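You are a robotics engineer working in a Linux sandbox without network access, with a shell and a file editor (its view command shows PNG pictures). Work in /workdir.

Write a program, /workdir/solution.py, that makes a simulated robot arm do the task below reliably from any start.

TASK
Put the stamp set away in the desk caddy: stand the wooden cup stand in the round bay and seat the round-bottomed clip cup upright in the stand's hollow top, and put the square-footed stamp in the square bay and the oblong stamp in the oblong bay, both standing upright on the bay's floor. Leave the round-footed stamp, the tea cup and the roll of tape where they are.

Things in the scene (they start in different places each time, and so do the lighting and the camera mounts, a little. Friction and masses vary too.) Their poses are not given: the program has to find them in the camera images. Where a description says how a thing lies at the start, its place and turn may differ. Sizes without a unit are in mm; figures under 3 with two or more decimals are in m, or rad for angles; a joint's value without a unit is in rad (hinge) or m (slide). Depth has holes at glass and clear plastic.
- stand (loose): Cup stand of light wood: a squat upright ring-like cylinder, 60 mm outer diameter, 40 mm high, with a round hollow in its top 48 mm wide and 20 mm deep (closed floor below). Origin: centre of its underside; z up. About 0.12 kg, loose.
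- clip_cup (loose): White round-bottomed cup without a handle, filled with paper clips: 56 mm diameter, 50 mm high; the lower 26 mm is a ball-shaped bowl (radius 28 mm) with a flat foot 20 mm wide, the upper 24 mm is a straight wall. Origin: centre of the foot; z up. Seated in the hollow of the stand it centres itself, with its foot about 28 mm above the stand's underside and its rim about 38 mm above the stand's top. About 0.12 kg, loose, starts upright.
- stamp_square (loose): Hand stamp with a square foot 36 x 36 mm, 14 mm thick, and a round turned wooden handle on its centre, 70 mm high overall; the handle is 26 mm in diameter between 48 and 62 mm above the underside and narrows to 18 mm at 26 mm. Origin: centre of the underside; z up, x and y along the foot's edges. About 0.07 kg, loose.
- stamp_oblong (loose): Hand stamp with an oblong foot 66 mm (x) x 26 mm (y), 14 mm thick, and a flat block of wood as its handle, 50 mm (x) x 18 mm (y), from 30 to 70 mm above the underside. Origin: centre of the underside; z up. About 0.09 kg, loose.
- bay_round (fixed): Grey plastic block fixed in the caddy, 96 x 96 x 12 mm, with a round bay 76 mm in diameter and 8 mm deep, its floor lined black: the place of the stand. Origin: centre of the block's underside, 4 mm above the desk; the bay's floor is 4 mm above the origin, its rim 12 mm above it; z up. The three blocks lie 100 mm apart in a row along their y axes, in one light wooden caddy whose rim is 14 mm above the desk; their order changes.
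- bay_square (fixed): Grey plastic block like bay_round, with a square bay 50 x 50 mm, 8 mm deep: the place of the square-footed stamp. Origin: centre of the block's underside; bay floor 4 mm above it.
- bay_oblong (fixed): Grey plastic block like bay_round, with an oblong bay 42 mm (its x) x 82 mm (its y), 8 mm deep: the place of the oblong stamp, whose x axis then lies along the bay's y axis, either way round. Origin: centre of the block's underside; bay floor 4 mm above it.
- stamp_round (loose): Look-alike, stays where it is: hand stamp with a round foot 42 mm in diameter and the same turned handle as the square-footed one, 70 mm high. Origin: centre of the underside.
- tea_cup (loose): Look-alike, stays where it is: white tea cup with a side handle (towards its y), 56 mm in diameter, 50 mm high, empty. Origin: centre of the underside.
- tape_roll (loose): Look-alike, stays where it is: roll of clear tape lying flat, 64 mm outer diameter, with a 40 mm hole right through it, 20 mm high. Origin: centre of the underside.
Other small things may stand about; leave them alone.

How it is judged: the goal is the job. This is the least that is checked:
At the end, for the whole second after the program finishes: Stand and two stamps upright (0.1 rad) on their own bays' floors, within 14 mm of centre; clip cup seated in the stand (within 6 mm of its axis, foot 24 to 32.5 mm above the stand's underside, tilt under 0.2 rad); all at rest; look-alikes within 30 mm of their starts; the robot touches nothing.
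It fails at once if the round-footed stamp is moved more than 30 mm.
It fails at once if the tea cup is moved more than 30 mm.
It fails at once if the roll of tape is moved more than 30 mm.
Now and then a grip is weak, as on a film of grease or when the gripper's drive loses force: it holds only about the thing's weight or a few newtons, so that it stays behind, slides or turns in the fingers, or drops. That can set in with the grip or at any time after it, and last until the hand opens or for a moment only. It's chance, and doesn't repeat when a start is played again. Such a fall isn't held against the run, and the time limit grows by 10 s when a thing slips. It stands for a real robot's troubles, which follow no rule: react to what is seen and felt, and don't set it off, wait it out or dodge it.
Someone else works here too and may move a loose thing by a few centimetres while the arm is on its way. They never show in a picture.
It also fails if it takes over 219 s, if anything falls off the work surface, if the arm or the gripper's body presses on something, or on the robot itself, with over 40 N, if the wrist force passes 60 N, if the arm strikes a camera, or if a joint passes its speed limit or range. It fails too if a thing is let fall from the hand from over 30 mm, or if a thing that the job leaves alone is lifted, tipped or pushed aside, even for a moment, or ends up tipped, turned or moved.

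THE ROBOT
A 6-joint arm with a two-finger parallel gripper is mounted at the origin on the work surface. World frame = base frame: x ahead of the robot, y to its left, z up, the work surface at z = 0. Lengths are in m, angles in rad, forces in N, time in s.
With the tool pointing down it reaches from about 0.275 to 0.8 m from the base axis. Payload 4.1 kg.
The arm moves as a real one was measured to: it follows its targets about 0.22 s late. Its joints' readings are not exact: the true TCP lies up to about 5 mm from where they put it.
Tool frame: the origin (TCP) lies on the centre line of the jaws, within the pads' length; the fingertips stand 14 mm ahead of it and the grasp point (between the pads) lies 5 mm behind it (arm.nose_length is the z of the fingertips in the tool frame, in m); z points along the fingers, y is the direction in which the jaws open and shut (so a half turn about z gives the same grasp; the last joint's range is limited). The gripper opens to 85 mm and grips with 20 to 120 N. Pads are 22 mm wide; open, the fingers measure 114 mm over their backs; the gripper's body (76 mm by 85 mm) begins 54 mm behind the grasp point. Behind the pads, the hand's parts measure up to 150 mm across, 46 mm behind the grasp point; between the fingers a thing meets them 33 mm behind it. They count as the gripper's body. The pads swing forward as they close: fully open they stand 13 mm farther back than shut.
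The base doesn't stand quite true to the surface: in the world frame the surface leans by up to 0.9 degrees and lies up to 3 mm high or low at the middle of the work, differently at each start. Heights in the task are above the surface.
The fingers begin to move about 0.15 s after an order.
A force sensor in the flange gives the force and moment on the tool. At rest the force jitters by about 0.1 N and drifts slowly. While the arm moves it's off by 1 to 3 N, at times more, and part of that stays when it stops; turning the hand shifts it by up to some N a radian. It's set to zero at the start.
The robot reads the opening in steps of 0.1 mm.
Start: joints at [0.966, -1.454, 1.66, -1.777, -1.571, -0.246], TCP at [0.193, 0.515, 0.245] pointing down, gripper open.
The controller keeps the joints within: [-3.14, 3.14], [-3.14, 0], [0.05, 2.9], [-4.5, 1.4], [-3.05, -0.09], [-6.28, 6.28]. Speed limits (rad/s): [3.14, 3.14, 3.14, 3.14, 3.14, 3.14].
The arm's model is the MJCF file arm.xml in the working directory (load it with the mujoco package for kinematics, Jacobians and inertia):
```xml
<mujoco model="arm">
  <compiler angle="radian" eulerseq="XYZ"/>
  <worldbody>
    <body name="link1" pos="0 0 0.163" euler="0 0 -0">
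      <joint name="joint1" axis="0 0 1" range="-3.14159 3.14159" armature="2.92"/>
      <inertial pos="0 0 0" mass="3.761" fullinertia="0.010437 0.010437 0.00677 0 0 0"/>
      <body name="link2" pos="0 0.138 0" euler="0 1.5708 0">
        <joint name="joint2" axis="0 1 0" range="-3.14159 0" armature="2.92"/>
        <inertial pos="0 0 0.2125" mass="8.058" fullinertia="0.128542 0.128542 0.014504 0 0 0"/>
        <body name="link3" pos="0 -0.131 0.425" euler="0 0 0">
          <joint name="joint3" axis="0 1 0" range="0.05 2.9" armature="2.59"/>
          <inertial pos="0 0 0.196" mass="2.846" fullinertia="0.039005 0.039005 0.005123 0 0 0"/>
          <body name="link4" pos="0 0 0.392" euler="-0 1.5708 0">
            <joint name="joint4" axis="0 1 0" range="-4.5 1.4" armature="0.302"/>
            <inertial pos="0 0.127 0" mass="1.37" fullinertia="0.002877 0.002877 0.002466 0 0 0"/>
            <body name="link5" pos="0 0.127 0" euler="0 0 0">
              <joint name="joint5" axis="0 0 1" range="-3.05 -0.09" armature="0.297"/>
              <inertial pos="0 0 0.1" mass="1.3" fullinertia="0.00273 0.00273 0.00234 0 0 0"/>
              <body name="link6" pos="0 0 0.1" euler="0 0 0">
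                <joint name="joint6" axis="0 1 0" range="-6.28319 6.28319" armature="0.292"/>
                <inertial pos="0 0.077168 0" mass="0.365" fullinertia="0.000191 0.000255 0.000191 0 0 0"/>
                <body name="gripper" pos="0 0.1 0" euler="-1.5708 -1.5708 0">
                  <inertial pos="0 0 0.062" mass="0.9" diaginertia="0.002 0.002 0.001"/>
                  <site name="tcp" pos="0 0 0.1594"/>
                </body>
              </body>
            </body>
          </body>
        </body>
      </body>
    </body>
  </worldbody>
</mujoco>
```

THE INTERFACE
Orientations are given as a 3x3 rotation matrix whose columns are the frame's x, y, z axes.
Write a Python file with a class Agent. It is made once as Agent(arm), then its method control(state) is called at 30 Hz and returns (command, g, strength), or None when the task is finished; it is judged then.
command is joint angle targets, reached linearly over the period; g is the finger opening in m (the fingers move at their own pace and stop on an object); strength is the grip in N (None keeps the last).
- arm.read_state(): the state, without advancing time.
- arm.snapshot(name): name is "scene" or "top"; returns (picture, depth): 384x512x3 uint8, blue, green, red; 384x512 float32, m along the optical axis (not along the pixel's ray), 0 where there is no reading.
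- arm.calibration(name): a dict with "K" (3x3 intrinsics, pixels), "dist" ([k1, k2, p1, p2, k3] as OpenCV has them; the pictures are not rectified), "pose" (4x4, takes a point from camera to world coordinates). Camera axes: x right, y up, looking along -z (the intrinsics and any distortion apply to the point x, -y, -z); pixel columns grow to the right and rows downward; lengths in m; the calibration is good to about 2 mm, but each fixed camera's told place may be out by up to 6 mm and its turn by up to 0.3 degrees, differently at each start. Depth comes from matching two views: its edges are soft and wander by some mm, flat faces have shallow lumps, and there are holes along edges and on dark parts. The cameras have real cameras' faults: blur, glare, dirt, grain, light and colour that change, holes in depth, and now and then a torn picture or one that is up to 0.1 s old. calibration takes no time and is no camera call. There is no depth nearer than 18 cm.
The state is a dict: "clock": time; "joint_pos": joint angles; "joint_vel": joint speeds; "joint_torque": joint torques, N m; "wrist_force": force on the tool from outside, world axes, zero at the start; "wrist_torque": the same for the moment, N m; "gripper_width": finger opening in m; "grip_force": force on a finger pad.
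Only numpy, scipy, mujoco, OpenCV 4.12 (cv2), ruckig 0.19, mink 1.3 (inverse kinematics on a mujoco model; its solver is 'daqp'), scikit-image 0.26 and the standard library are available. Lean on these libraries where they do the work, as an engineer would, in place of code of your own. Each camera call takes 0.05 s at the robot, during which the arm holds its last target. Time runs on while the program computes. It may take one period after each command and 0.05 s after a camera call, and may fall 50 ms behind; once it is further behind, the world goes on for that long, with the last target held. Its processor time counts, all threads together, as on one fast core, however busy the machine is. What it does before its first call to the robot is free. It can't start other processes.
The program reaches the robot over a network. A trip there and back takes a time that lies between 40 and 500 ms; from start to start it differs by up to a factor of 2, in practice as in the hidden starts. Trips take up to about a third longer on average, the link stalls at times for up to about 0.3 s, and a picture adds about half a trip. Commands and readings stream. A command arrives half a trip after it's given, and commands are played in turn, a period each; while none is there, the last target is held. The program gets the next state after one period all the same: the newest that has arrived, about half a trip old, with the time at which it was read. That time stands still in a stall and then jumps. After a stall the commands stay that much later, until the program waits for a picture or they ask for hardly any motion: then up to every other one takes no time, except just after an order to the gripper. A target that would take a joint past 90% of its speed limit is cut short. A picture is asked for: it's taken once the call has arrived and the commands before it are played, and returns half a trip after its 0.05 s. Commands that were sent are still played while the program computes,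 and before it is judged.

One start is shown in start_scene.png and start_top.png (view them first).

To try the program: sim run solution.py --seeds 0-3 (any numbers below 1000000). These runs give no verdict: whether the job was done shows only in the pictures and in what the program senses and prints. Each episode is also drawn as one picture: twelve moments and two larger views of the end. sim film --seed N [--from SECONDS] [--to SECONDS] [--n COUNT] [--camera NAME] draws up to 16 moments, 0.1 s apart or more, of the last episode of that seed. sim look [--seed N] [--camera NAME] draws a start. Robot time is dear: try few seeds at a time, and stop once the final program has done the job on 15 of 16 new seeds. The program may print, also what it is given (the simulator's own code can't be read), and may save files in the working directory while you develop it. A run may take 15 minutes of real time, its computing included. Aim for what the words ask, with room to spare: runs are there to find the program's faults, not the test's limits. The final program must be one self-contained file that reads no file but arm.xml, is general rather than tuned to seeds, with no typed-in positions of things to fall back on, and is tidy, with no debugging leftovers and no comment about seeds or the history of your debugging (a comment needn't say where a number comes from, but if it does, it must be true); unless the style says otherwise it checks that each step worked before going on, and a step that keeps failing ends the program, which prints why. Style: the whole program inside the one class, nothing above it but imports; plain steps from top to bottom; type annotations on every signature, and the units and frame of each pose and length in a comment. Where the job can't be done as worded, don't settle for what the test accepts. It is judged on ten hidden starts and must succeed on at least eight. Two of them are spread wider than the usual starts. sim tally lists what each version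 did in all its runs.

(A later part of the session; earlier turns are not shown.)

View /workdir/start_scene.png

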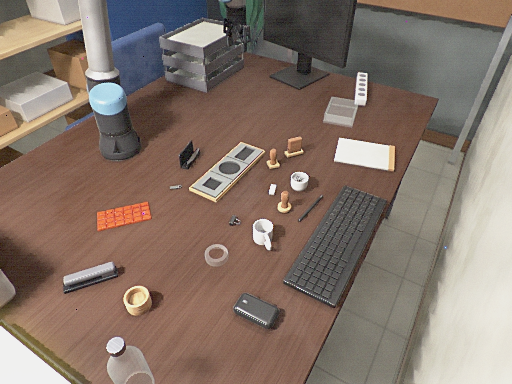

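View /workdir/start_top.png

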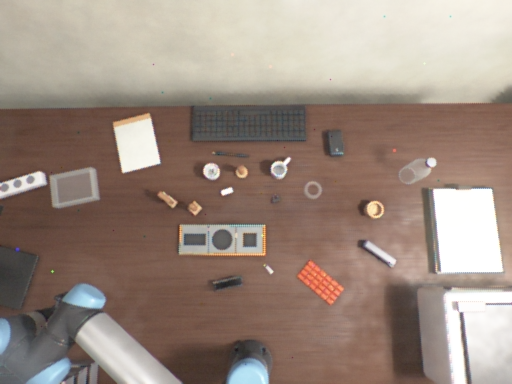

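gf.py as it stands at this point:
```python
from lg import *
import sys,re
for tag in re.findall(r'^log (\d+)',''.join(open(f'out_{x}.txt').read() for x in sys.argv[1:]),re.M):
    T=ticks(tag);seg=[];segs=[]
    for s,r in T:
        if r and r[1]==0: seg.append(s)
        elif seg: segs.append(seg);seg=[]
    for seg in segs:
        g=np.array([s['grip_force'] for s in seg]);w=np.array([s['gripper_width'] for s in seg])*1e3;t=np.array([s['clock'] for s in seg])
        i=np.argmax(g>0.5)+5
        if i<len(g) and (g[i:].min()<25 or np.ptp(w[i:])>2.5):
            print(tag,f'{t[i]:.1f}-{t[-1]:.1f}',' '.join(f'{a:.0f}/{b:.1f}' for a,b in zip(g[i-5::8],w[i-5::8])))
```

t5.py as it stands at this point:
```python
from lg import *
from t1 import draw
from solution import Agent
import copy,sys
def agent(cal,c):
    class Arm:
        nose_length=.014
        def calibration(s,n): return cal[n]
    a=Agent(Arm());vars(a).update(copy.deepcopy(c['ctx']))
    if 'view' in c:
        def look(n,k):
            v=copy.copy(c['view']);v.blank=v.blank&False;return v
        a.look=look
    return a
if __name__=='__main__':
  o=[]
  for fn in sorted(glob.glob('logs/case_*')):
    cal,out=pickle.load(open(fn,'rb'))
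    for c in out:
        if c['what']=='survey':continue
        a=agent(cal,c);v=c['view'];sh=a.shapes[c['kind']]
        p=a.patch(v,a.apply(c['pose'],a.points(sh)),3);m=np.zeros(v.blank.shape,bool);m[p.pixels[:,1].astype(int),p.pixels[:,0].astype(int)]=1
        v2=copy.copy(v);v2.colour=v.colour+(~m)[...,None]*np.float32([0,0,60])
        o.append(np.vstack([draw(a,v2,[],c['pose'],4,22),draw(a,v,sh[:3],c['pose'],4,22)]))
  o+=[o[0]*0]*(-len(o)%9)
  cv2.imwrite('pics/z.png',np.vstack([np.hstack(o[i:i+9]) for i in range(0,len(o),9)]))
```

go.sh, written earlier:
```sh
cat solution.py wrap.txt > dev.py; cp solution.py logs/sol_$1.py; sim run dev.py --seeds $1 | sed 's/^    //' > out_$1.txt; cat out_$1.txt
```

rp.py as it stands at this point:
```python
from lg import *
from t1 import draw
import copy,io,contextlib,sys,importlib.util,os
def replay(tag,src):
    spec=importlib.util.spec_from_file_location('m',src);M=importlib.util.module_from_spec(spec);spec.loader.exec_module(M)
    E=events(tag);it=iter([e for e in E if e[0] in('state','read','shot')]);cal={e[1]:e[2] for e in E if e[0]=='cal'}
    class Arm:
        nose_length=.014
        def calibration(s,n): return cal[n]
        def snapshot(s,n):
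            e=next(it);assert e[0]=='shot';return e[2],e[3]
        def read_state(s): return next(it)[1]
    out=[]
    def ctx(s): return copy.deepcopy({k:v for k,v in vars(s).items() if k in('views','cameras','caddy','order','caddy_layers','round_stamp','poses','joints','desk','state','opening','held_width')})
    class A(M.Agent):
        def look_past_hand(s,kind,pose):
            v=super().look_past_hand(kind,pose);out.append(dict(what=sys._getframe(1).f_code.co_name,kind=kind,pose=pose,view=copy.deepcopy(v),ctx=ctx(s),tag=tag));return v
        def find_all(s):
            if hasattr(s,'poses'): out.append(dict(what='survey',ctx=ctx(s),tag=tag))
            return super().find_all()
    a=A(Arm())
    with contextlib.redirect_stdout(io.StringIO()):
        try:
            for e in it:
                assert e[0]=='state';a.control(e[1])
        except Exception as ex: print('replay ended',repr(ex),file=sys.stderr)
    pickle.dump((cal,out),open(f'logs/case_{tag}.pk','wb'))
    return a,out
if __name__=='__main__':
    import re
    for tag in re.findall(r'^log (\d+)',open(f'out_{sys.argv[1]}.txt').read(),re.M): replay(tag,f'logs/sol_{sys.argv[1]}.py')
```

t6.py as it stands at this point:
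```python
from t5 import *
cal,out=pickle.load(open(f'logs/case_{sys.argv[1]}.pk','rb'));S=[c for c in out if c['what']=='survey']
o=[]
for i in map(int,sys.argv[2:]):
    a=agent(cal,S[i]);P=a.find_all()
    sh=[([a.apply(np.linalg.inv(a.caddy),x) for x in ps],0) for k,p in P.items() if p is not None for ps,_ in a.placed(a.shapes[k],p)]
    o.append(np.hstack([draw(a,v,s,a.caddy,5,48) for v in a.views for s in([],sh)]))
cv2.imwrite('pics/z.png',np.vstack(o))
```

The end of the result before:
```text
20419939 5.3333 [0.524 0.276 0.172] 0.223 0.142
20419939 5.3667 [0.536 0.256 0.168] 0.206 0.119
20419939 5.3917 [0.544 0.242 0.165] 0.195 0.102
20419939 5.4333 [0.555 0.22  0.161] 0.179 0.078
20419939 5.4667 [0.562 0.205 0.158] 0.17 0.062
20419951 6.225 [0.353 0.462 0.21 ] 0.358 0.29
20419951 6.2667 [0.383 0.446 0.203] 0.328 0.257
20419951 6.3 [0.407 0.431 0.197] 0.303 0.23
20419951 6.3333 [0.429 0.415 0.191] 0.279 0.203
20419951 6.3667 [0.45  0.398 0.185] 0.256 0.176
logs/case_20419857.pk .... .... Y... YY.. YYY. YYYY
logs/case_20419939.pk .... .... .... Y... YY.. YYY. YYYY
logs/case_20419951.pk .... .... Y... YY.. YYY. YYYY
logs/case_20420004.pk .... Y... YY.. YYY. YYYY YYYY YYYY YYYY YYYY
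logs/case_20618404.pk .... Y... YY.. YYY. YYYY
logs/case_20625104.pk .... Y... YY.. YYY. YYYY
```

```bash
cd /workdir; sh go.sh 8-15 | grep -v -e roundness -e align -e 'DBG grip' -e refine -e 'DBG touch' -e 'set down' -e 'drawn' | awk '/DBG .* err/{k=$4; if(seen[k]++>0) next} /^seed/{delete seen} {print}' | sed 's/\[-[01]\.[0-9]*, .*\] w/w/; s/ misfit.*//' | cut -c1-190; python gf.py 8-15 | cut -c1-400
```

```text
seed 8: ran (137.31 s, 7.98 s of it while the program computed)
  peaks (forces smoothed over 0.04 s; joint_speed as a share of its limit): {'wrist_N': 33.37, 'joint_speed': 0.5}; upsets: ['stand was moved 16 mm at 6.2 s']
  printed:
log 21144132
  3.1 s  DBG plan stand at [0.596 0.213 0.   ] cost 0.3 grips 2
  7.7 s  DBG moved [ 8.9 12.6] new 31
 11.7 s  calibration: something was moved
 11.7 s  DBG plan stand at [0.605 0.225 0.   ] cost 0.2 grips 2
 15.3 s  DBG moved [-0.  -0.1] new 0
 28.7 s  DBG shift [-2.4  3.5]
 28.7 s  calibration: done
 28.7 s  DBG plan stand at [0.608 0.222 0.   ] cost 0.2 grips 1
 32.6 s  DBG moved [ 0.  -0.1] new 0
 37.0 s  DBG sag 0.9 w 59.8 gf 33
 39.6 s  DBG sag 2.1 w 59.8 gf 33
 46.6 s  DBG early 1.4
 50.9 s  DBG stand err [-0.4  0.1  0. ] tilt 0.000 yaw -4.8
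 50.9 s  DBG shift [ 0.4 -0.1]
 50.9 s  DBG plan cup at [ 0.649 -0.219  0.   ] cost 0.1 grips 2
 54.9 s  DBG moved [-0.   0.1] new 0
 65.2 s  DBG sag -1.4 w 55.2 gf 32
 69.8 s  DBG sag 4.8 w 55.2 gf 32
 78.0 s  DBG early 2.5
 82.7 s  DBG cup err [-0.5 -0.3  0. ] tilt 0.022 yaw 4.8
 82.7 s  DBG plan square at [ 0.527 -0.181  0.   ] cost 0.4 grips 1
 86.4 s  DBG moved [-0.1  0. ] new 0
 90.8 s  DBG sag 1.0 w 24.7 gf 30
 95.9 s  DBG sag 3.1 w 24.7 gf 30
103.0 s  DBG early 1.4
107.3 s  DBG square err [ 0.4 -2.5  0. ] tilt 0.000 yaw -2.4
107.3 s  DBG plan oblong at [ 0.551 -0.443  0.   ] cost 1.2 grips 1
112.5 s  DBG moved [0.6 0. ] new 0
118.0 s  DBG sag 0.6 w 17.4 gf 34
123.5 s  DBG sag 3.2 w 17.4 gf 34
130.0 s  DBG early 2.5
134.3 s  DBG oblong err [-1.   2.7  0. ] tilt 0.000 yaw 1.0
134.3 s  Done: all four things are seen in their places.
seed 9: ran (129.37 s, 8.28 s of it while the program computed)
  peaks (forces smoothed over 0.04 s; joint_speed as a share of its limit): {'wrist_N': 15.08, 'joint_speed': 0.51}; upsets: ['stand was moved 22 mm at 6.4 s']
  printed:
log 21144199
  2.9 s  DBG plan stand at [ 0.677 -0.058  0.   ] cost 0.1 grips 2
  7.9 s  DBG moved [-16.7 -14.3] new 88
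 11.9 s  calibration: something was moved
 11.9 s  DBG plan stand at [ 0.658 -0.069  0.   ] cost 0.1 grips 2
 15.8 s  DBG moved [-0.4  0.9] new 0
 29.4 s  DBG shift [ 0.  -4.8]
 29.4 s  calibration: done
 29.4 s  DBG plan stand at [ 0.658 -0.064  0.   ] cost 0.1 grips 1
 33.8 s  DBG moved [ 0.1 -0.1] new 0
 38.0 s  DBG sag -0.1 w 57.7 gf 34
 41.0 s  DBG sag 0.0 w 57.7 gf 34
 47.8 s  DBG early 1.4
 52.8 s  DBG stand err [-0.7  1.3  0. ] tilt 0.000 yaw -4.7
 52.8 s  DBG shift [ 0.8 -1.2]
 52.8 s  DBG plan cup at [ 0.64  -0.322  0.   ] cost 0.0 grips 2
 56.9 s  DBG moved [ 1.6 -0.7] new 6
 67.2 s  DBG sag 2.2 w 54.7 gf 33
 70.4 s  DBG sag 0.1 w 54.7 gf 33
 76.1 s  DBG early 1.1
 81.0 s  DBG cup err [ 0.2 -0.2  0. ] tilt 0.011 yaw 4.7
 81.0 s  DBG plan square at [ 0.628  0.057 -0.   ] cost 0.1 grips 1
 85.0 s  DBG moved [ 0.  -0.2] new 0
 89.4 s  DBG sag 0.7 w 24.6 gf 29
 92.2 s  DBG sag 0.1 w 24.6 gf 29
 99.1 s  DBG early 1.2
103.7 s  DBG square err [-0.3  0.7  0. ] tilt 0.000 yaw -2.0
103.7 s  DBG plan oblong at [ 0.568  0.19  -0.   ] cost 0.7 grips 1
108.1 s  DBG moved [ 0.2 -0.9] new 0
112.5 s  DBG sag -2.7 w 17.4 gf 34
115.1 s  DBG sag -2.7 w 17.4 gf 34
122.1 s  DBG early 1.0
126.4 s  DBG oblong err [ 3.9 -0.3  0. ] tilt 0.000 yaw 2.5
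126.4 s  Done: all four things are seen in their places.
seed 10: ran (123.27 s, 6.96 s of it while the program computed)
  peaks (forces smoothed over 0.04 s; joint_speed as a share of its limit): {'wrist_N': 25.74, 'joint_speed': 0.5}
  printed:
log 21144192
  2.8 s  DBG plan stand at [0.616 0.157 0.   ] cost 0.1 grips 2
  7.5 s  DBG moved [ 1.  -0.6] new 0
 20.6 s  DBG shift [-2.8 -2.8]
 20.6 s  calibration: done
 20.6 s  DBG plan stand at [0.619 0.16  0.   ] cost 0.6 grips 1
 24.5 s  DBG moved [ 0.8 -1.5] new 1
 28.7 s  DBG sag 1.0 w 58.9 gf 32
 33.6 s  DBG sag 6.2 w 58.9 gf 32
 43.4 s  DBG early 2.7
 47.8 s  DBG stand err [ 1.8 -2.4  0. ] tilt 0.000 yaw -173.7
 47.8 s  DBG shift [ 1.5 -2.6]
 47.8 s  DBG plan cup at [0.566 0.069 0.   ] cost 0.1 grips 2
 51.5 s  DBG moved [ 0.9 -0.6] new 0
 54.0 s  cup: the grip holds only 7 N, gripping again
 63.1 s  DBG sag 3.0 w 54.7 gf 32
 66.0 s  DBG sag -0.1 w 54.7 gf 32
 71.3 s  DBG early 1.7
 75.9 s  DBG cup err [0.5 1.2 0. ] tilt 0.049 yaw 173.6
 75.9 s  DBG plan square at [ 0.516  0.234 -0.   ] cost 0.5 grips 1
 80.0 s  DBG moved [0.  0.3] new 1
 84.3 s  DBG sag 0.5 w 24.7 gf 29
 87.4 s  DBG sag -1.5 w 24.7 gf 29
 94.1 s  DBG early 1.7
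 98.5 s  DBG square err [-1.5 -0.8  0. ] tilt 0.000 yaw -92.7
 98.5 s  DBG plan oblong at [ 0.587 -0.184  0.   ] cost 1.8 grips 1
102.5 s  DBG moved [ 0.2 -0.2] new 0
106.7 s  DBG sag 4.2 w 17.6 gf 32
109.4 s  DBG sag 0.4 w 17.6 gf 32
116.1 s  DBG early 1.3
120.5 s  DBG oblong err [-1.3  0.5  0. ] tilt 0.000 yaw -179.9
120.5 s  Done: all four things are seen in their places.
seed 11: ran (124.82 s, 6.57 s of it while the program computed)
  peaks (forces smoothed over 0.04 s; joint_speed as a share of its limit): {'wrist_N': 14.56, 'joint_speed': 0.5}
  printed:
log 21143981
  2.5 s  DBG plan stand at [ 0.561 -0.412  0.   ] cost 0.1 grips 2
  7.6 s  DBG moved [ 0.4 -0.3] new 0
 21.3 s  DBG shift [5.  0.8]
 21.3 s  calibration: done
 21.3 s  DBG plan stand at [ 0.557 -0.413  0.   ] cost 0.1 grips 1
 26.1 s  DBG moved [ 0.2 -0.1] new 0
 30.2 s  DBG sag 2.3 w 58.2 gf 13
 36.6 s  DBG sag 3.4 w 58.2 gf 13
 46.6 s  DBG early -2.6
 51.1 s  DBG stand err [1.4 3.3 0. ] tilt 0.000 yaw -172.0
 51.1 s  DBG shift [1.8 3.1]
 51.1 s  DBG plan cup at [ 0.562 -0.043  0.   ] cost 0.1 grips 2
 54.8 s  DBG moved [-0.4  0.6] new 1
 64.5 s  DBG sag -4.0 w 54.7 gf 32
 67.4 s  DBG sag -1.7 w 54.7 gf 32
 73.0 s  DBG early 0.6
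 77.2 s  DBG cup err [-0.1 -0.6  0. ] tilt 0.024 yaw 172.0
 77.2 s  DBG plan square at [ 0.527 -0.229  0.   ] cost 0.6 grips 1
 81.3 s  DBG moved [-0.  0.] new 1
 85.5 s  DBG sag 0.3 w 24.6 gf 30
 88.3 s  DBG sag 1.9 w 24.6 gf 30
 94.9 s  DBG early 0.8
 99.8 s  DBG square err [-1.7  0.4  0. ] tilt 0.000 yaw -93.2
 99.8 s  DBG plan oblong at [0.591 0.277 0.   ] cost 0.5 grips 1
103.6 s  DBG moved [-0.  -0.3] new 0
107.7 s  DBG sag 1.2 w 17.4 gf 34
111.3 s  DBG sag -1.0 w 17.4 gf 34
118.1 s  DBG early 0.6
122.0 s  DBG oblong err [ 0.9 -1.9  0. ] tilt 0.000 yaw -177.8
122.0 s  Done: all four things are seen in their places.
seed 12: ran (163.09 s, 9.75 s of it while the program computed)
  peaks (forces smoothed over 0.04 s; joint_speed as a share of its limit): {'wrist_N': 25.75, 'joint_speed': 0.5}
  printed:
log 21339863
  2.2 s  DBG plan stand at [0.546 0.334 0.   ] cost 0.5 grips 2
  6.5 s  DBG moved [-0.2 -0.1] new 0
 18.6 s  DBG shift [-0.4 -4. ]
 18.6 s  calibration: done
 18.6 s  DBG plan stand at [0.546 0.338 0.   ] cost 0.1 grips 1
 22.4 s  DBG moved [-0.5  0.7] new 0
 26.5 s  DBG sag -0.0 w 58.2 gf 32
 30.8 s  DBG sag 1.9 w 58.2 gf 32
 36.8 s  DBG early 1.8
 41.0 s  DBG stand err [0.6 1.3 0. ] tilt 0.000 yaw -174.4
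 41.0 s  DBG shift [0.7 1.3]
 41.0 s  DBG plan cup at [ 0.677 -0.079  0.   ] cost 0.5 grips 2
 44.8 s  DBG moved [ 0. -0.] new 1
 54.6 s  DBG sag -0.2 w 54.7 gf 33
 58.0 s  DBG sag 1.4 w 54.7 gf 33
 62.5 s  DBG early 2.5
 66.5 s  DBG cup err [-3.1  2.4  0.3] tilt 0.151 yaw 174.6
 66.5 s  DBG plan cup at [0.443 0.008 0.036] cost 0.1 grips 2
 69.8 s  DBG moved [-0.2 -0.6] new 6
 79.6 s  DBG sag -1.4 w 55.2 gf 32
 80.6 s  DBG sag -1.3 w 55.2 gf 32
 86.0 s  DBG early 0.3
 90.4 s  DBG plan square at [ 0.57  -0.356  0.   ] cost 0.2 grips 1
 95.0 s  DBG moved [ 0.1 -0.1] new 0
 99.2 s  DBG sag 0.9 w 24.7 gf 29
104.8 s  DBG sag 1.3 w 24.7 gf 29
110.7 s  DBG early 1.5
114.9 s  DBG square err [-1.7  2.   0. ] tilt 0.000 yaw -178.4
114.9 s  DBG plan oblong at [ 0.608 -0.015  0.   ] cost 1.4 grips 1
119.6 s  DBG moved [-0.1  0.1] new 0
123.8 s  DBG sag 0.8 w 17.6 gf 30
126.5 s  DBG sag 0.4 w 17.6 gf 30
132.4 s  DBG early 1.6
136.1 s  DBG oblong err [1.5 0.4 0. ] tilt 0.000 yaw -179.2
136.1 s  DBG plan cup at [0.441 0.011 0.036] cost 0.1 grips 2
140.1 s  DBG moved [-0.1 -0.2] new 0
149.6 s  DBG sag -2.2 w 55.2 gf 32
150.7 s  DBG sag -2.6 w 55.2 gf 32
156.1 s  DBG early 0.4
160.4 s  Done: all four things are seen in their places.
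seed 13: ran (128.02 s, 8.07 s of it while the program computed)
  peaks (forces smoothed over 0.04 s; joint_speed as a share of its limit): {'wrist_N': 10.87, 'joint_speed': 0.5}; upsets: ['stand was moved 32 mm at 5.4 s']
  printed:
log 21346469
  2.3 s  DBG plan stand at [0.65  0.235 0.   ] cost 0.2 grips 2
  6.8 s  DBG moved [-16.8 -27.6] new 89
 10.2 s  calibration: something was moved
 10.2 s  DBG plan stand at [0.632 0.208 0.   ] cost 0.1 grips 2
 13.7 s  DBG moved [-1.4 -0.5] new 0
 26.8 s  DBG shift [-3.9 -2.5]
 26.8 s  calibration: done
 26.8 s  DBG plan stand at [0.636 0.211 0.   ] cost 0.1 grips 1
 30.8 s  DBG moved [ 0.2 -0.2] new 0
 34.8 s  DBG sag 0.5 w 59.1 gf 32
 38.0 s  DBG sag 3.1 w 57.9 gf 26
 43.3 s  DBG early 3.8
 47.5 s  DBG stand err [ 0.8 -2.6  0. ] tilt 0.000 yaw -175.8
 47.5 s  DBG shift [ 0.6 -2.6]
 47.5 s  DBG plan cup at [ 0.588 -0.362  0.   ] cost 0.1 grips 2
 51.5 s  DBG moved [-0.4  2.5] new 0
 54.1 s  cup: the grip holds only 3 N, gripping again
 62.9 s  DBG sag 1.1 w 54.7 gf 33
 67.5 s  DBG sag 2.5 w 54.7 gf 33
 72.4 s  DBG early 1.5
 76.7 s  DBG cup err [ 0.  -0.8  0. ] tilt 0.030 yaw 175.8
 76.7 s  DBG plan square at [ 0.628 -0.062  0.   ] cost 0.2 grips 1
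 80.8 s  DBG moved [ 0.1 -0.2] new 0
 84.9 s  DBG sag 0.1 w 24.7 gf 30
 88.2 s  DBG sag 3.0 w 24.7 gf 30
 94.5 s  DBG early 1.3
 98.5 s  DBG square err [-0.7  1.1  0. ] tilt 0.000 yaw 179.8
 98.5 s  DBG plan oblong at [ 0.646 -0.24   0.   ] cost 1.9 grips 1
102.5 s  DBG moved [ 0.2 -0.5] new 1
106.6 s  DBG sag 0.4 w 17.7 gf 17
111.9 s  DBG sag 2.9 w 17.7 gf 17
121.7 s  DBG early -3.0
125.3 s  DBG oblong err [3.1 1.3 0. ] tilt 0.000 yaw -177.4
125.3 s  Done: all four things are seen in their places.
seed 14: ran (141.67 s, 8.42 s of it while the program computed)
  peaks (forces smoothed over 0.04 s; joint_speed as a share of its limit): {'wrist_N': 21.0, 'joint_speed': 0.5}
  printed:
log 21354129
  2.1 s  DBG plan stand at [ 0.587 -0.252  0.   ] cost 0.7 grips 2
  7.3 s  DBG moved [-0.3  0. ] new 0
 20.4 s  DBG shift [ 2.  -4.3]
 20.4 s  calibration: done
 20.4 s  DBG plan stand at [ 0.585 -0.248  0.   ] cost 0.6 grips 1
 24.8 s  DBG moved [ 0.5 -0.2] new 0
 28.8 s  DBG sag -0.2 w 58.0 gf 33
 32.5 s  DBG sag 3.0 w 58.0 gf 33
 38.7 s  DBG early 1.1
 42.8 s  DBG stand err [ 0.3 -1.7  0. ] tilt 0.000 yaw -6.4
 42.8 s  DBG shift [-0.5  1.6]
 42.8 s  DBG plan cup at [ 0.582 -0.135  0.   ] cost 0.1 grips 2
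 46.7 s  DBG moved [ 0.3 -0.2] new 0
 56.4 s  DBG sag -2.4 w 54.7 gf 32
 59.4 s  DBG sag 0.8 w 54.7 gf 32
 64.4 s  DBG early 0.8
 68.7 s  DBG cup err [-1.2  4.3  0.4] tilt 0.174 yaw 6.5
 68.7 s  DBG plan cup at [0.441 0.037 0.036] cost 0.1 grips 2
 72.1 s  DBG moved [ 0.9 -1.1] new 1
 81.6 s  DBG sag -0.3 w 54.6 gf 37
 82.7 s  DBG sag -0.6 w 54.6 gf 37
 88.4 s  DBG early 0.1
 92.8 s  DBG plan square at [ 0.49  -0.261  0.   ] cost 0.1 grips 1
 97.3 s  DBG moved [-0.   0.2] new 0
101.4 s  DBG sag 1.3 w 24.7 gf 30
106.5 s  DBG sag 2.2 w 24.7 gf 30
113.4 s  DBG early 0.0
117.5 s  DBG square err [-2.4 -2.   0. ] tilt 0.000 yaw 1.8
117.5 s  DBG plan oblong at [0.668 0.1   0.   ] cost 0.2 grips 1
121.3 s  DBG moved [-0.3  1.1] new 0
125.4 s  DBG sag -0.4 w 17.4 gf 34
128.7 s  DBG sag 1.7 w 17.4 gf 34
134.7 s  DBG early 1.5
138.8 s  DBG oblong err [0.1 0.9 0. ] tilt 0.000 yaw 0.9
138.8 s  Done: all four things are seen in their places.
seed 15: ran (128.22 s, 6.98 s of it while the program computed)
  peaks (forces smoothed over 0.04 s; joint_speed as a share of its limit): {'wrist_N': 14.23, 'joint_speed': 0.51}
  printed:
log 21364186
  3.3 s  DBG plan stand at [0.7   0.001 0.   ] cost 0.2 grips 2
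  8.2 s  DBG moved [-0.1 -0.1] new 0
 22.2 s  DBG shift [ 1.4 -2.7]
 22.2 s  calibration: done
 22.2 s  DBG plan stand at [0.699 0.004 0.   ] cost 0.1 grips 1
 26.4 s  DBG moved [-0.3  0.1] new 6
 30.8 s  DBG sag -0.8 w 58.6 gf 32
 34.2 s  DBG sag 1.8 w 58.6 gf 32
 41.7 s  DBG early 1.0
 46.4 s  DBG stand err [-0.3  0.5 -0. ] tilt 0.000 yaw -172.0
 46.4 s  DBG shift [-0.2  0.5]
 46.4 s  DBG plan cup at [ 0.501 -0.246  0.   ] cost 0.0 grips 2
 50.6 s  DBG moved [ 0.8 -0. ] new 7
 61.0 s  DBG sag -0.6 w 54.7 gf 32
 65.5 s  DBG sag -0.3 w 54.7 gf 32
 73.0 s  DBG early -0.6
 78.1 s  DBG cup err [-1.5  1.8  0.1] tilt 0.091 yaw 172.1
 78.1 s  DBG plan square at [ 0.672 -0.149  0.   ] cost 0.5 grips 1
 82.6 s  DBG moved [ 0. -0.] new 0
 87.2 s  DBG sag 1.0 w 24.6 gf 29
 90.8 s  DBG sag 2.0 w 24.6 gf 29
 98.4 s  DBG early 0.7
103.1 s  DBG square err [ 0.5 -0.6  0. ] tilt 0.000 yaw 180.0
103.1 s  DBG plan oblong at [0.609 0.312 0.   ] cost 1.8 grips 1
106.7 s  DBG moved [-1.5  0.8] new 1
111.2 s  DBG sag 0.5 w 17.4 gf 34
113.9 s  DBG sag 0.7 w 17.4 gf 34
121.4 s  DBG early 1.0
125.6 s  DBG oblong err [3.2 1.2 0. ] tilt 0.000 yaw -178.3
125.6 s  Done: all four things are seen in their places.
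8 run
21144192 53.9-53.9 31/55.2
21143981 28.3-45.9 32/59.1 32/59.1 32/59.1 32/59.1 32/58.9 32/58.9 13/58.2 13/58.2 13/58.2 13/58.2 13/58.2 13/58.2 13/58.2 13/58.2 13/58.2 13/58.2 13/58.2 13/58.2 13/58.2 13/58.2 13/58.2 13/58.2 13/58.2 13/58.2 13/58.2 13/58.2 13/58.2 13/58.2 13/58.2 13/58.2 13/58.2 13/58.2 13/58.2 13/58.2 13/58.2 13/58.2 13/58.2 13/58.2 13/58.2 13/58.2 13/58.2 13/58.2 13/58.2 13/58.2 13/58.2 13/58.2 13/58.2 13/58
21346469 33.0-42.6 32/59.1 32/59.1 32/59.1 32/59.1 32/59.1 32/59.1 32/59.1 32/59.1 32/59.1 32/59.1 32/59.1 38/57.7 26/57.9 26/57.9 26/57.9 26/57.9 26/57.9 26/57.9 26/57.9 26/57.9 26/57.9 26/57.9 26/57.9 26/57.9 26/57.9 26/57.9 26/57.9 26/57.9 26/57.9 26/57.9 26/57.9 25/57.9 26/57.9
21346469 53.8-54.1 32/54.7 6/55.2
21346469 104.7-121.1 1/19.6 34/17.4 17/17.7 17/17.7 17/17.7 17/17.7 17/17.7 17/17.7 17/17.7 17/17.7 17/17.7 17/17.7 17/17.7 17/17.7 17/17.7 17/17.7 17/17.7 17/17.7 17/17.7 17/17.7 17/17.7 17/17.7 17/17.7 17/17.7 17/17.7 17/17.7 17/17.7 17/17.7 17/17.7 17/17.7 17/17.7 17/17.7 17/17.7 17/17.7 17/17.7 17/17.7 17/17.7 17/17.7 17/17.7 17/17.7 17/17.7 17/17.7 17/17.7 17/17.7 17/17.7 17/17.7 17/17.7 18/1
```

```bash
cd /workdir; export OMP_NUM_THREADS=1; python rp.py 8-15; grep -e 'cup err' -e 'stand err' -e ^seed out_8-15.txt | sed -n '/seed 12/,/seed 13/p;/seed 14/,$p' | cut -c1-90; cat > t8.py <<'E'
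from t5 import *
o=[]
for tag,ii in((21339863,(1,2,3,4,5,6)),(21354129,(1,2,3,4,5)),(21364186,(1,2,3,4))):
  cal,out=pickle.load(open(f'logs/case_{tag}.pk','rb'));S=[c for c in out if c['what']=='survey'];r=[]
  for i in ii:
    a=agent(cal,S[i]);P=a.find_all();T=a.goal('stand')@a.pose([0,0,.015])
    sh=[([a.apply(np.linalg.inv(T),x) for x in ps],0) for k in('cup','stand') for ps,_ in a.placed(a.shapes[k][:2],P[k])]
    r.append(np.vstack([np.hstack([draw(a,v,s,T,4,19) for s in([],sh)]) for v in a.views]))
  r+=[r[0]*0]*(6-len(r));o.append(np.hstack(r))
cv2.imwrite('pics/z.png',np.vstack(o))
E
python t8.py >/dev/null
```

View /workdir/pics/z.png

```text
seed 12: ran (163.09 s, 9.75 s of it while the program computed)
 41.0 s  DBG stand err [0.6 1.3 0. ] tilt 0.000 yaw -174.4
 41.0 s  DBG stand err [0.6 1.3 0. ] tilt 0.000 yaw -174.4
 66.5 s  DBG stand err [ 3.3 -1.4 -0. ] tilt 0.000 yaw -174.4
 66.5 s  DBG cup err [-3.1  2.4  0.3] tilt 0.151 yaw 174.6
 90.4 s  DBG stand err [ 5.1 -3.8 -0. ] tilt 0.000 yaw -174.4
 90.4 s  DBG cup err [-2.2  1.9  0.2] tilt 0.111 yaw 174.5
114.9 s  DBG stand err [ 5.  -3.7 -0. ] tilt 0.000 yaw -174.4
114.9 s  DBG cup err [-2.2  1.9  0.2] tilt 0.112 yaw 174.5
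136.1 s  DBG stand err [ 5.3 -4.  -0. ] tilt 0.000 yaw -174.4
136.1 s  DBG cup err [-2.6  2.2  0.2] tilt 0.131 yaw 174.5
160.4 s  DBG stand err [ 5.7 -5.4 -0. ] tilt 0.000 yaw -174.4
160.4 s  DBG cup err [0.3 0.8 0. ] tilt 0.032 yaw 174.4
seed 13: ran (128.02 s, 8.07 s of it while the program computed)
seed 14: ran (141.67 s, 8.42 s of it while the program computed)
 42.8 s  DBG stand err [ 0.3 -1.7  0. ] tilt 0.000 yaw -6.4
 42.8 s  DBG stand err [ 0.3 -1.7  0. ] tilt 0.000 yaw -6.4
 68.7 s  DBG stand err [-1.4 -0.4 -0. ] tilt 0.000 yaw -6.4
 68.7 s  DBG cup err [-1.2  4.3  0.4] tilt 0.174 yaw 6.5
 92.8 s  DBG stand err [-3.9  2.2 -0. ] tilt 0.000 yaw -6.4
 92.8 s  DBG cup err [-1.1  2.3  0.1] tilt 0.097 yaw 6.4
117.5 s  DBG stand err [-3.5  2.1 -0. ] tilt 0.000 yaw -6.4
117.5 s  DBG cup err [-1.   1.9  0.1] tilt 0.081 yaw 6.4
138.8 s  DBG stand err [-3.8  2.  -0. ] tilt 0.000 yaw -6.4
138.8 s  DBG cup err [-1.4  1.6  0.1] tilt 0.081 yaw 6.4
seed 15: ran (128.22 s, 6.98 s of it while the program computed)
 46.4 s  DBG stand err [-0.3  0.5 -0. ] tilt 0.000 yaw -172.0
 46.4 s  DBG stand err [-0.3  0.5 -0. ] tilt 0.000 yaw -172.0
 78.1 s  DBG stand err [ 1.2 -1.3 -0. ] tilt 0.000 yaw -172.0
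 78.1 s  DBG cup err [-1.5  1.8  0.1] tilt 0.091 yaw 172.1
103.1 s  DBG stand err [ 1.4 -1.3 -0. ] tilt 0.000 yaw -172.0
103.1 s  DBG cup err [-1.5  2.1  0.1] tilt 0.099 yaw 172.1
125.6 s  DBG stand err [ 1.1 -1.1 -0. ] tilt 0.000 yaw -172.0
125.6 s  DBG cup err [-1.3  1.8  0.1] tilt 0.085 yaw 172.1
seed 8 drawn, picture: /workdir/pics/film_30_8.png
seed 9 drawn, picture: /workdir/pics/film_30_9.png
seed 10 drawn, picture: /workdir/pics/film_30_10.png
seed 11 drawn, picture: /workdir/pics/film_30_11.png
seed 12 drawn, picture: /workdir/pics/film_30_12.png
seed 12 drawn, picture: /workdir/pics/film_30_12.png
seed 13 drawn, picture: /workdir/pics/film_30_13.png
seed 13 drawn, picture: /workdir/pics/film_30_13.png
seed 14 drawn, picture: /workdir/pics/film_30_14.png
seed 15 drawn, picture: /workdir/pics/film_30_15.png
```

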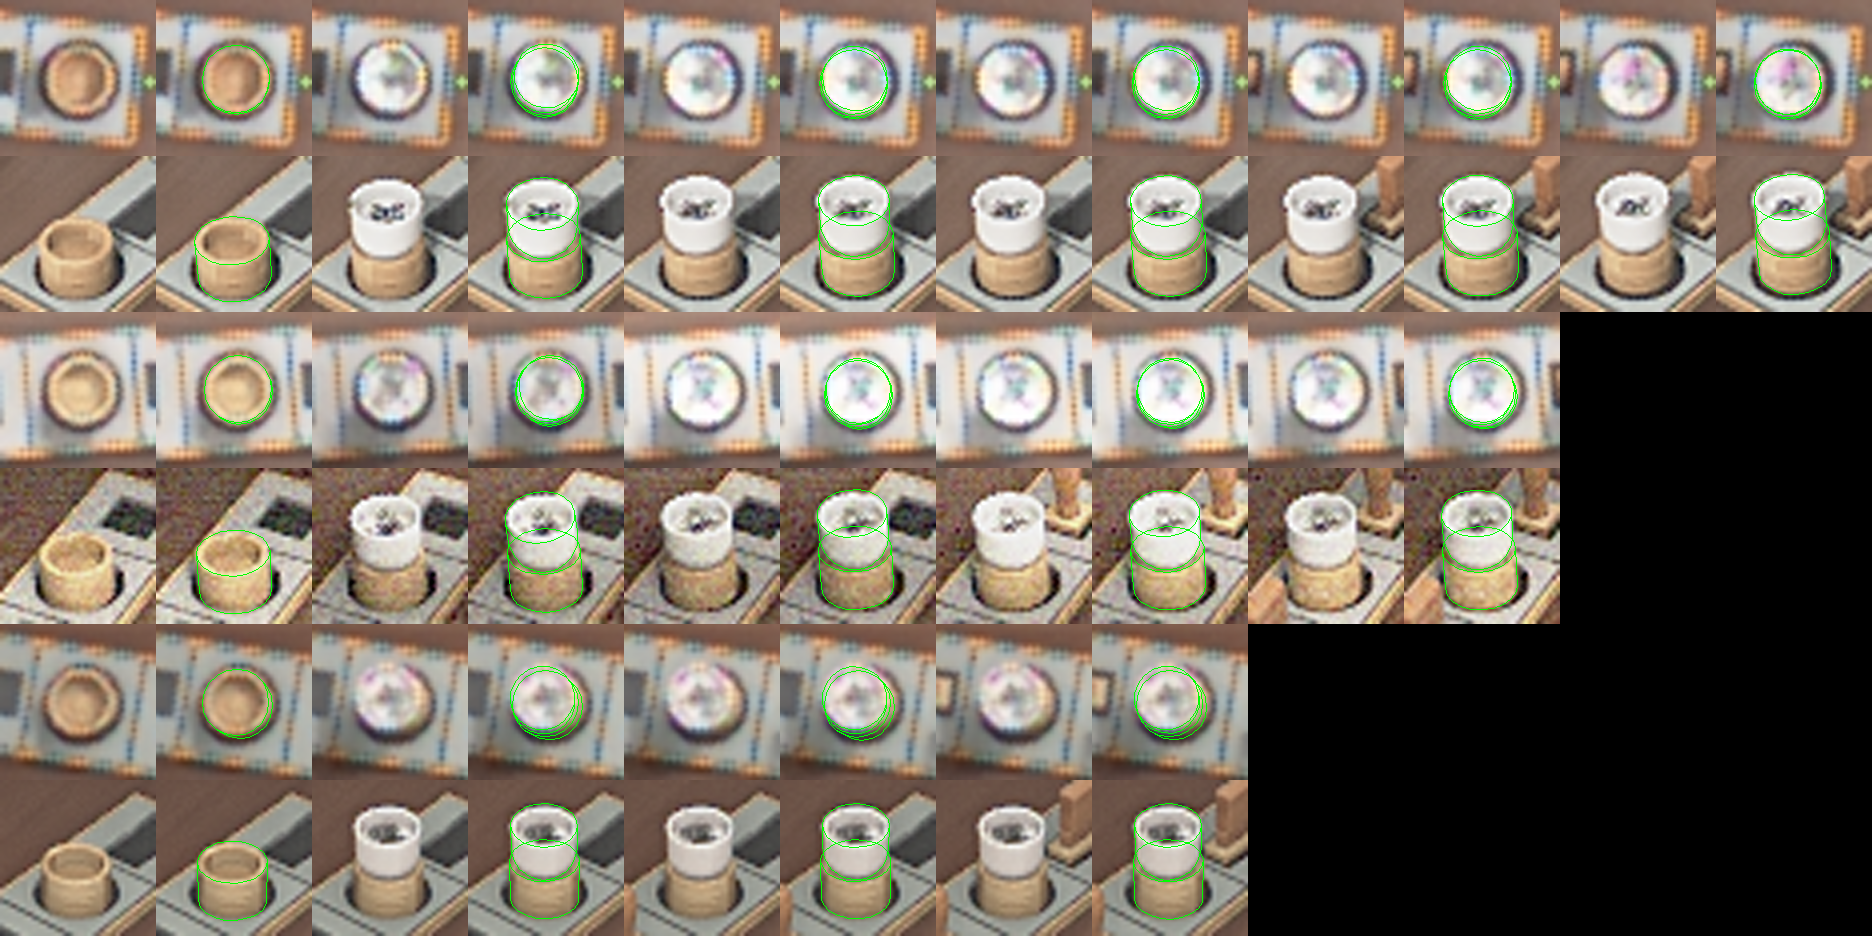

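```bash
cd /workdir; cat > t9.py <<'E'
from t5 import *
import io,contextlib
for fn in sorted(glob.glob('logs/case_*')):
    cal,out=pickle.load(open(fn,'rb'));S=[c for c in out if c['what']=='survey'];r=[];ref=None
    for c in S:
        a=agent(cal,c)
        with contextlib.redirect_stdout(io.StringIO()): res=a.find_seated_cup()
        if not res: continue
        if ref is None: ref=a.poses['stand'][:2,3];first=c
        elif c is not S[-1]: continue
        su=lambda cup:a.placed(a.shapes['stand'][:2],a.pose([*a.apply(cup,np.array([0,0,.026]))[:2],.008]))
        both=np.vstack([a.circle(30,-28),a.circle(28,50)]);c0=a.pose([*ref,.036]);sh=a.shapes['seated cup']
        z=a.fit(a.views,sh,a.fit(a.views,sh,c0,[0,1,2],both,under=su),[0,1,2,3,4],both,under=su)
        rim=a.fit(a.views,sh,c0,[0,1,2],np.vstack([a.circle(28,40),a.circle(28,50)]),under=lambda _:su(c0))
        r.append(f"old {a.tilt(res[0]):.2f} freez {a.tilt(z):.2f} dz {z[2,3]*1e3-36:4.1f} rim {((rim-c0)[:3,3]*1e3).round(1)} {np.linalg.norm((rim-c0)[:2,3])/.024:.2f}".ljust(62))
    print(fn[10:18],*r)
E
python t9.py
```

```text
20419857 old 0.05 freez 0.05 dz  0.0 rim [-0.2 -0.7  0.6] 0.03          old 0.05 freez 0.05 dz  0.0 rim [-0.3 -0.7  0.7] 0.03         
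20419939 old 0.01 freez 0.02 dz -0.2 rim [ 1.2 -1.5  0.7] 0.08          old 0.01 freez 0.02 dz  0.1 rim [ 1.4 -1.6  0.8] 0.09         
20419951 old 0.03 freez 0.02 dz -1.1 rim [-0.8  0.2 -1.4] 0.03          old 0.02 freez 0.01 dz -1.0 rim [-0.8 -0.  -1.1] 0.03         
20420004 old 0.01 freez 0.05 dz  3.8 rim [ 1.9 -2.3  2. ] 0.12          old 0.06 freez 0.06 dz  1.0 rim [ 2.1 -2.3  2.1] 0.13         
20618404 old 0.04 freez 0.04 dz -0.8 rim [-0.3 -0.7 -0.8] 0.03          old 0.05 freez 0.05 dz -1.1 rim [-0.7 -0.5 -1.3] 0.04         
20625104 old 0.04 freez 0.08 dz  2.4 rim [-0.1 -0.3 -0.4] 0.01          old 0.04 freez 0.08 dz  2.5 rim [-0.  -0.4 -0.2] 0.02         
21143981 old 0.02 freez 0.06 dz  4.4 rim [0.2 0.8 1.5] 0.03             old 0.02 freez 0.06 dz  4.4 rim [0.3 0.5 1.6] 0.02            
21144132 old 0.02 freez 0.03 dz -2.1 rim [-0.2  0.3 -1.9] 0.01          old 0.02 freez 0.01 dz -1.6 rim [-0.   0.3 -1.6] 0.01         
21144192 old 0.05 freez 0.02 dz -0.2 rim [ 0.9 -1.1  1.4] 0.06          old 0.02 freez 0.01 dz -0.6 rim [-0.1  0.1  0.1] 0.01         
21144199 old 0.01 freez 0.01 dz -0.4 rim [-0.4 -0.2  0. ] 0.02          old 0.01 freez 0.01 dz -0.1 rim [ 0.1 -0.6  0.5] 0.03         
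21339863 old 0.15 freez 0.13 dz  3.4 rim [ 0.7 -0.1  1.2] 0.03          old 0.03 freez 0.12 dz  3.3 rim [-4.5  6.1  0.3] 0.31         
21346469 old 0.03 freez 0.03 dz -1.3 rim [ 1.  -2.5  1. ] 0.11          old 0.03 freez 0.04 dz -1.5 rim [ 0.9 -2.4  0.9] 0.11         
21354129 old 0.17 freez 0.18 dz  2.5 rim [-1.5  0.8 -3. ] 0.07          old 0.08 freez 0.09 dz  0.6 rim [-3.1  2.9 -2.6] 0.18         
21364186 old 0.09 freez 0.10 dz  1.5 rim [ 0.1  0.1 -1.5] 0.01          old 0.08 freez 0.09 dz  1.6 rim [-0.   0.1 -1.6] 0.00
```

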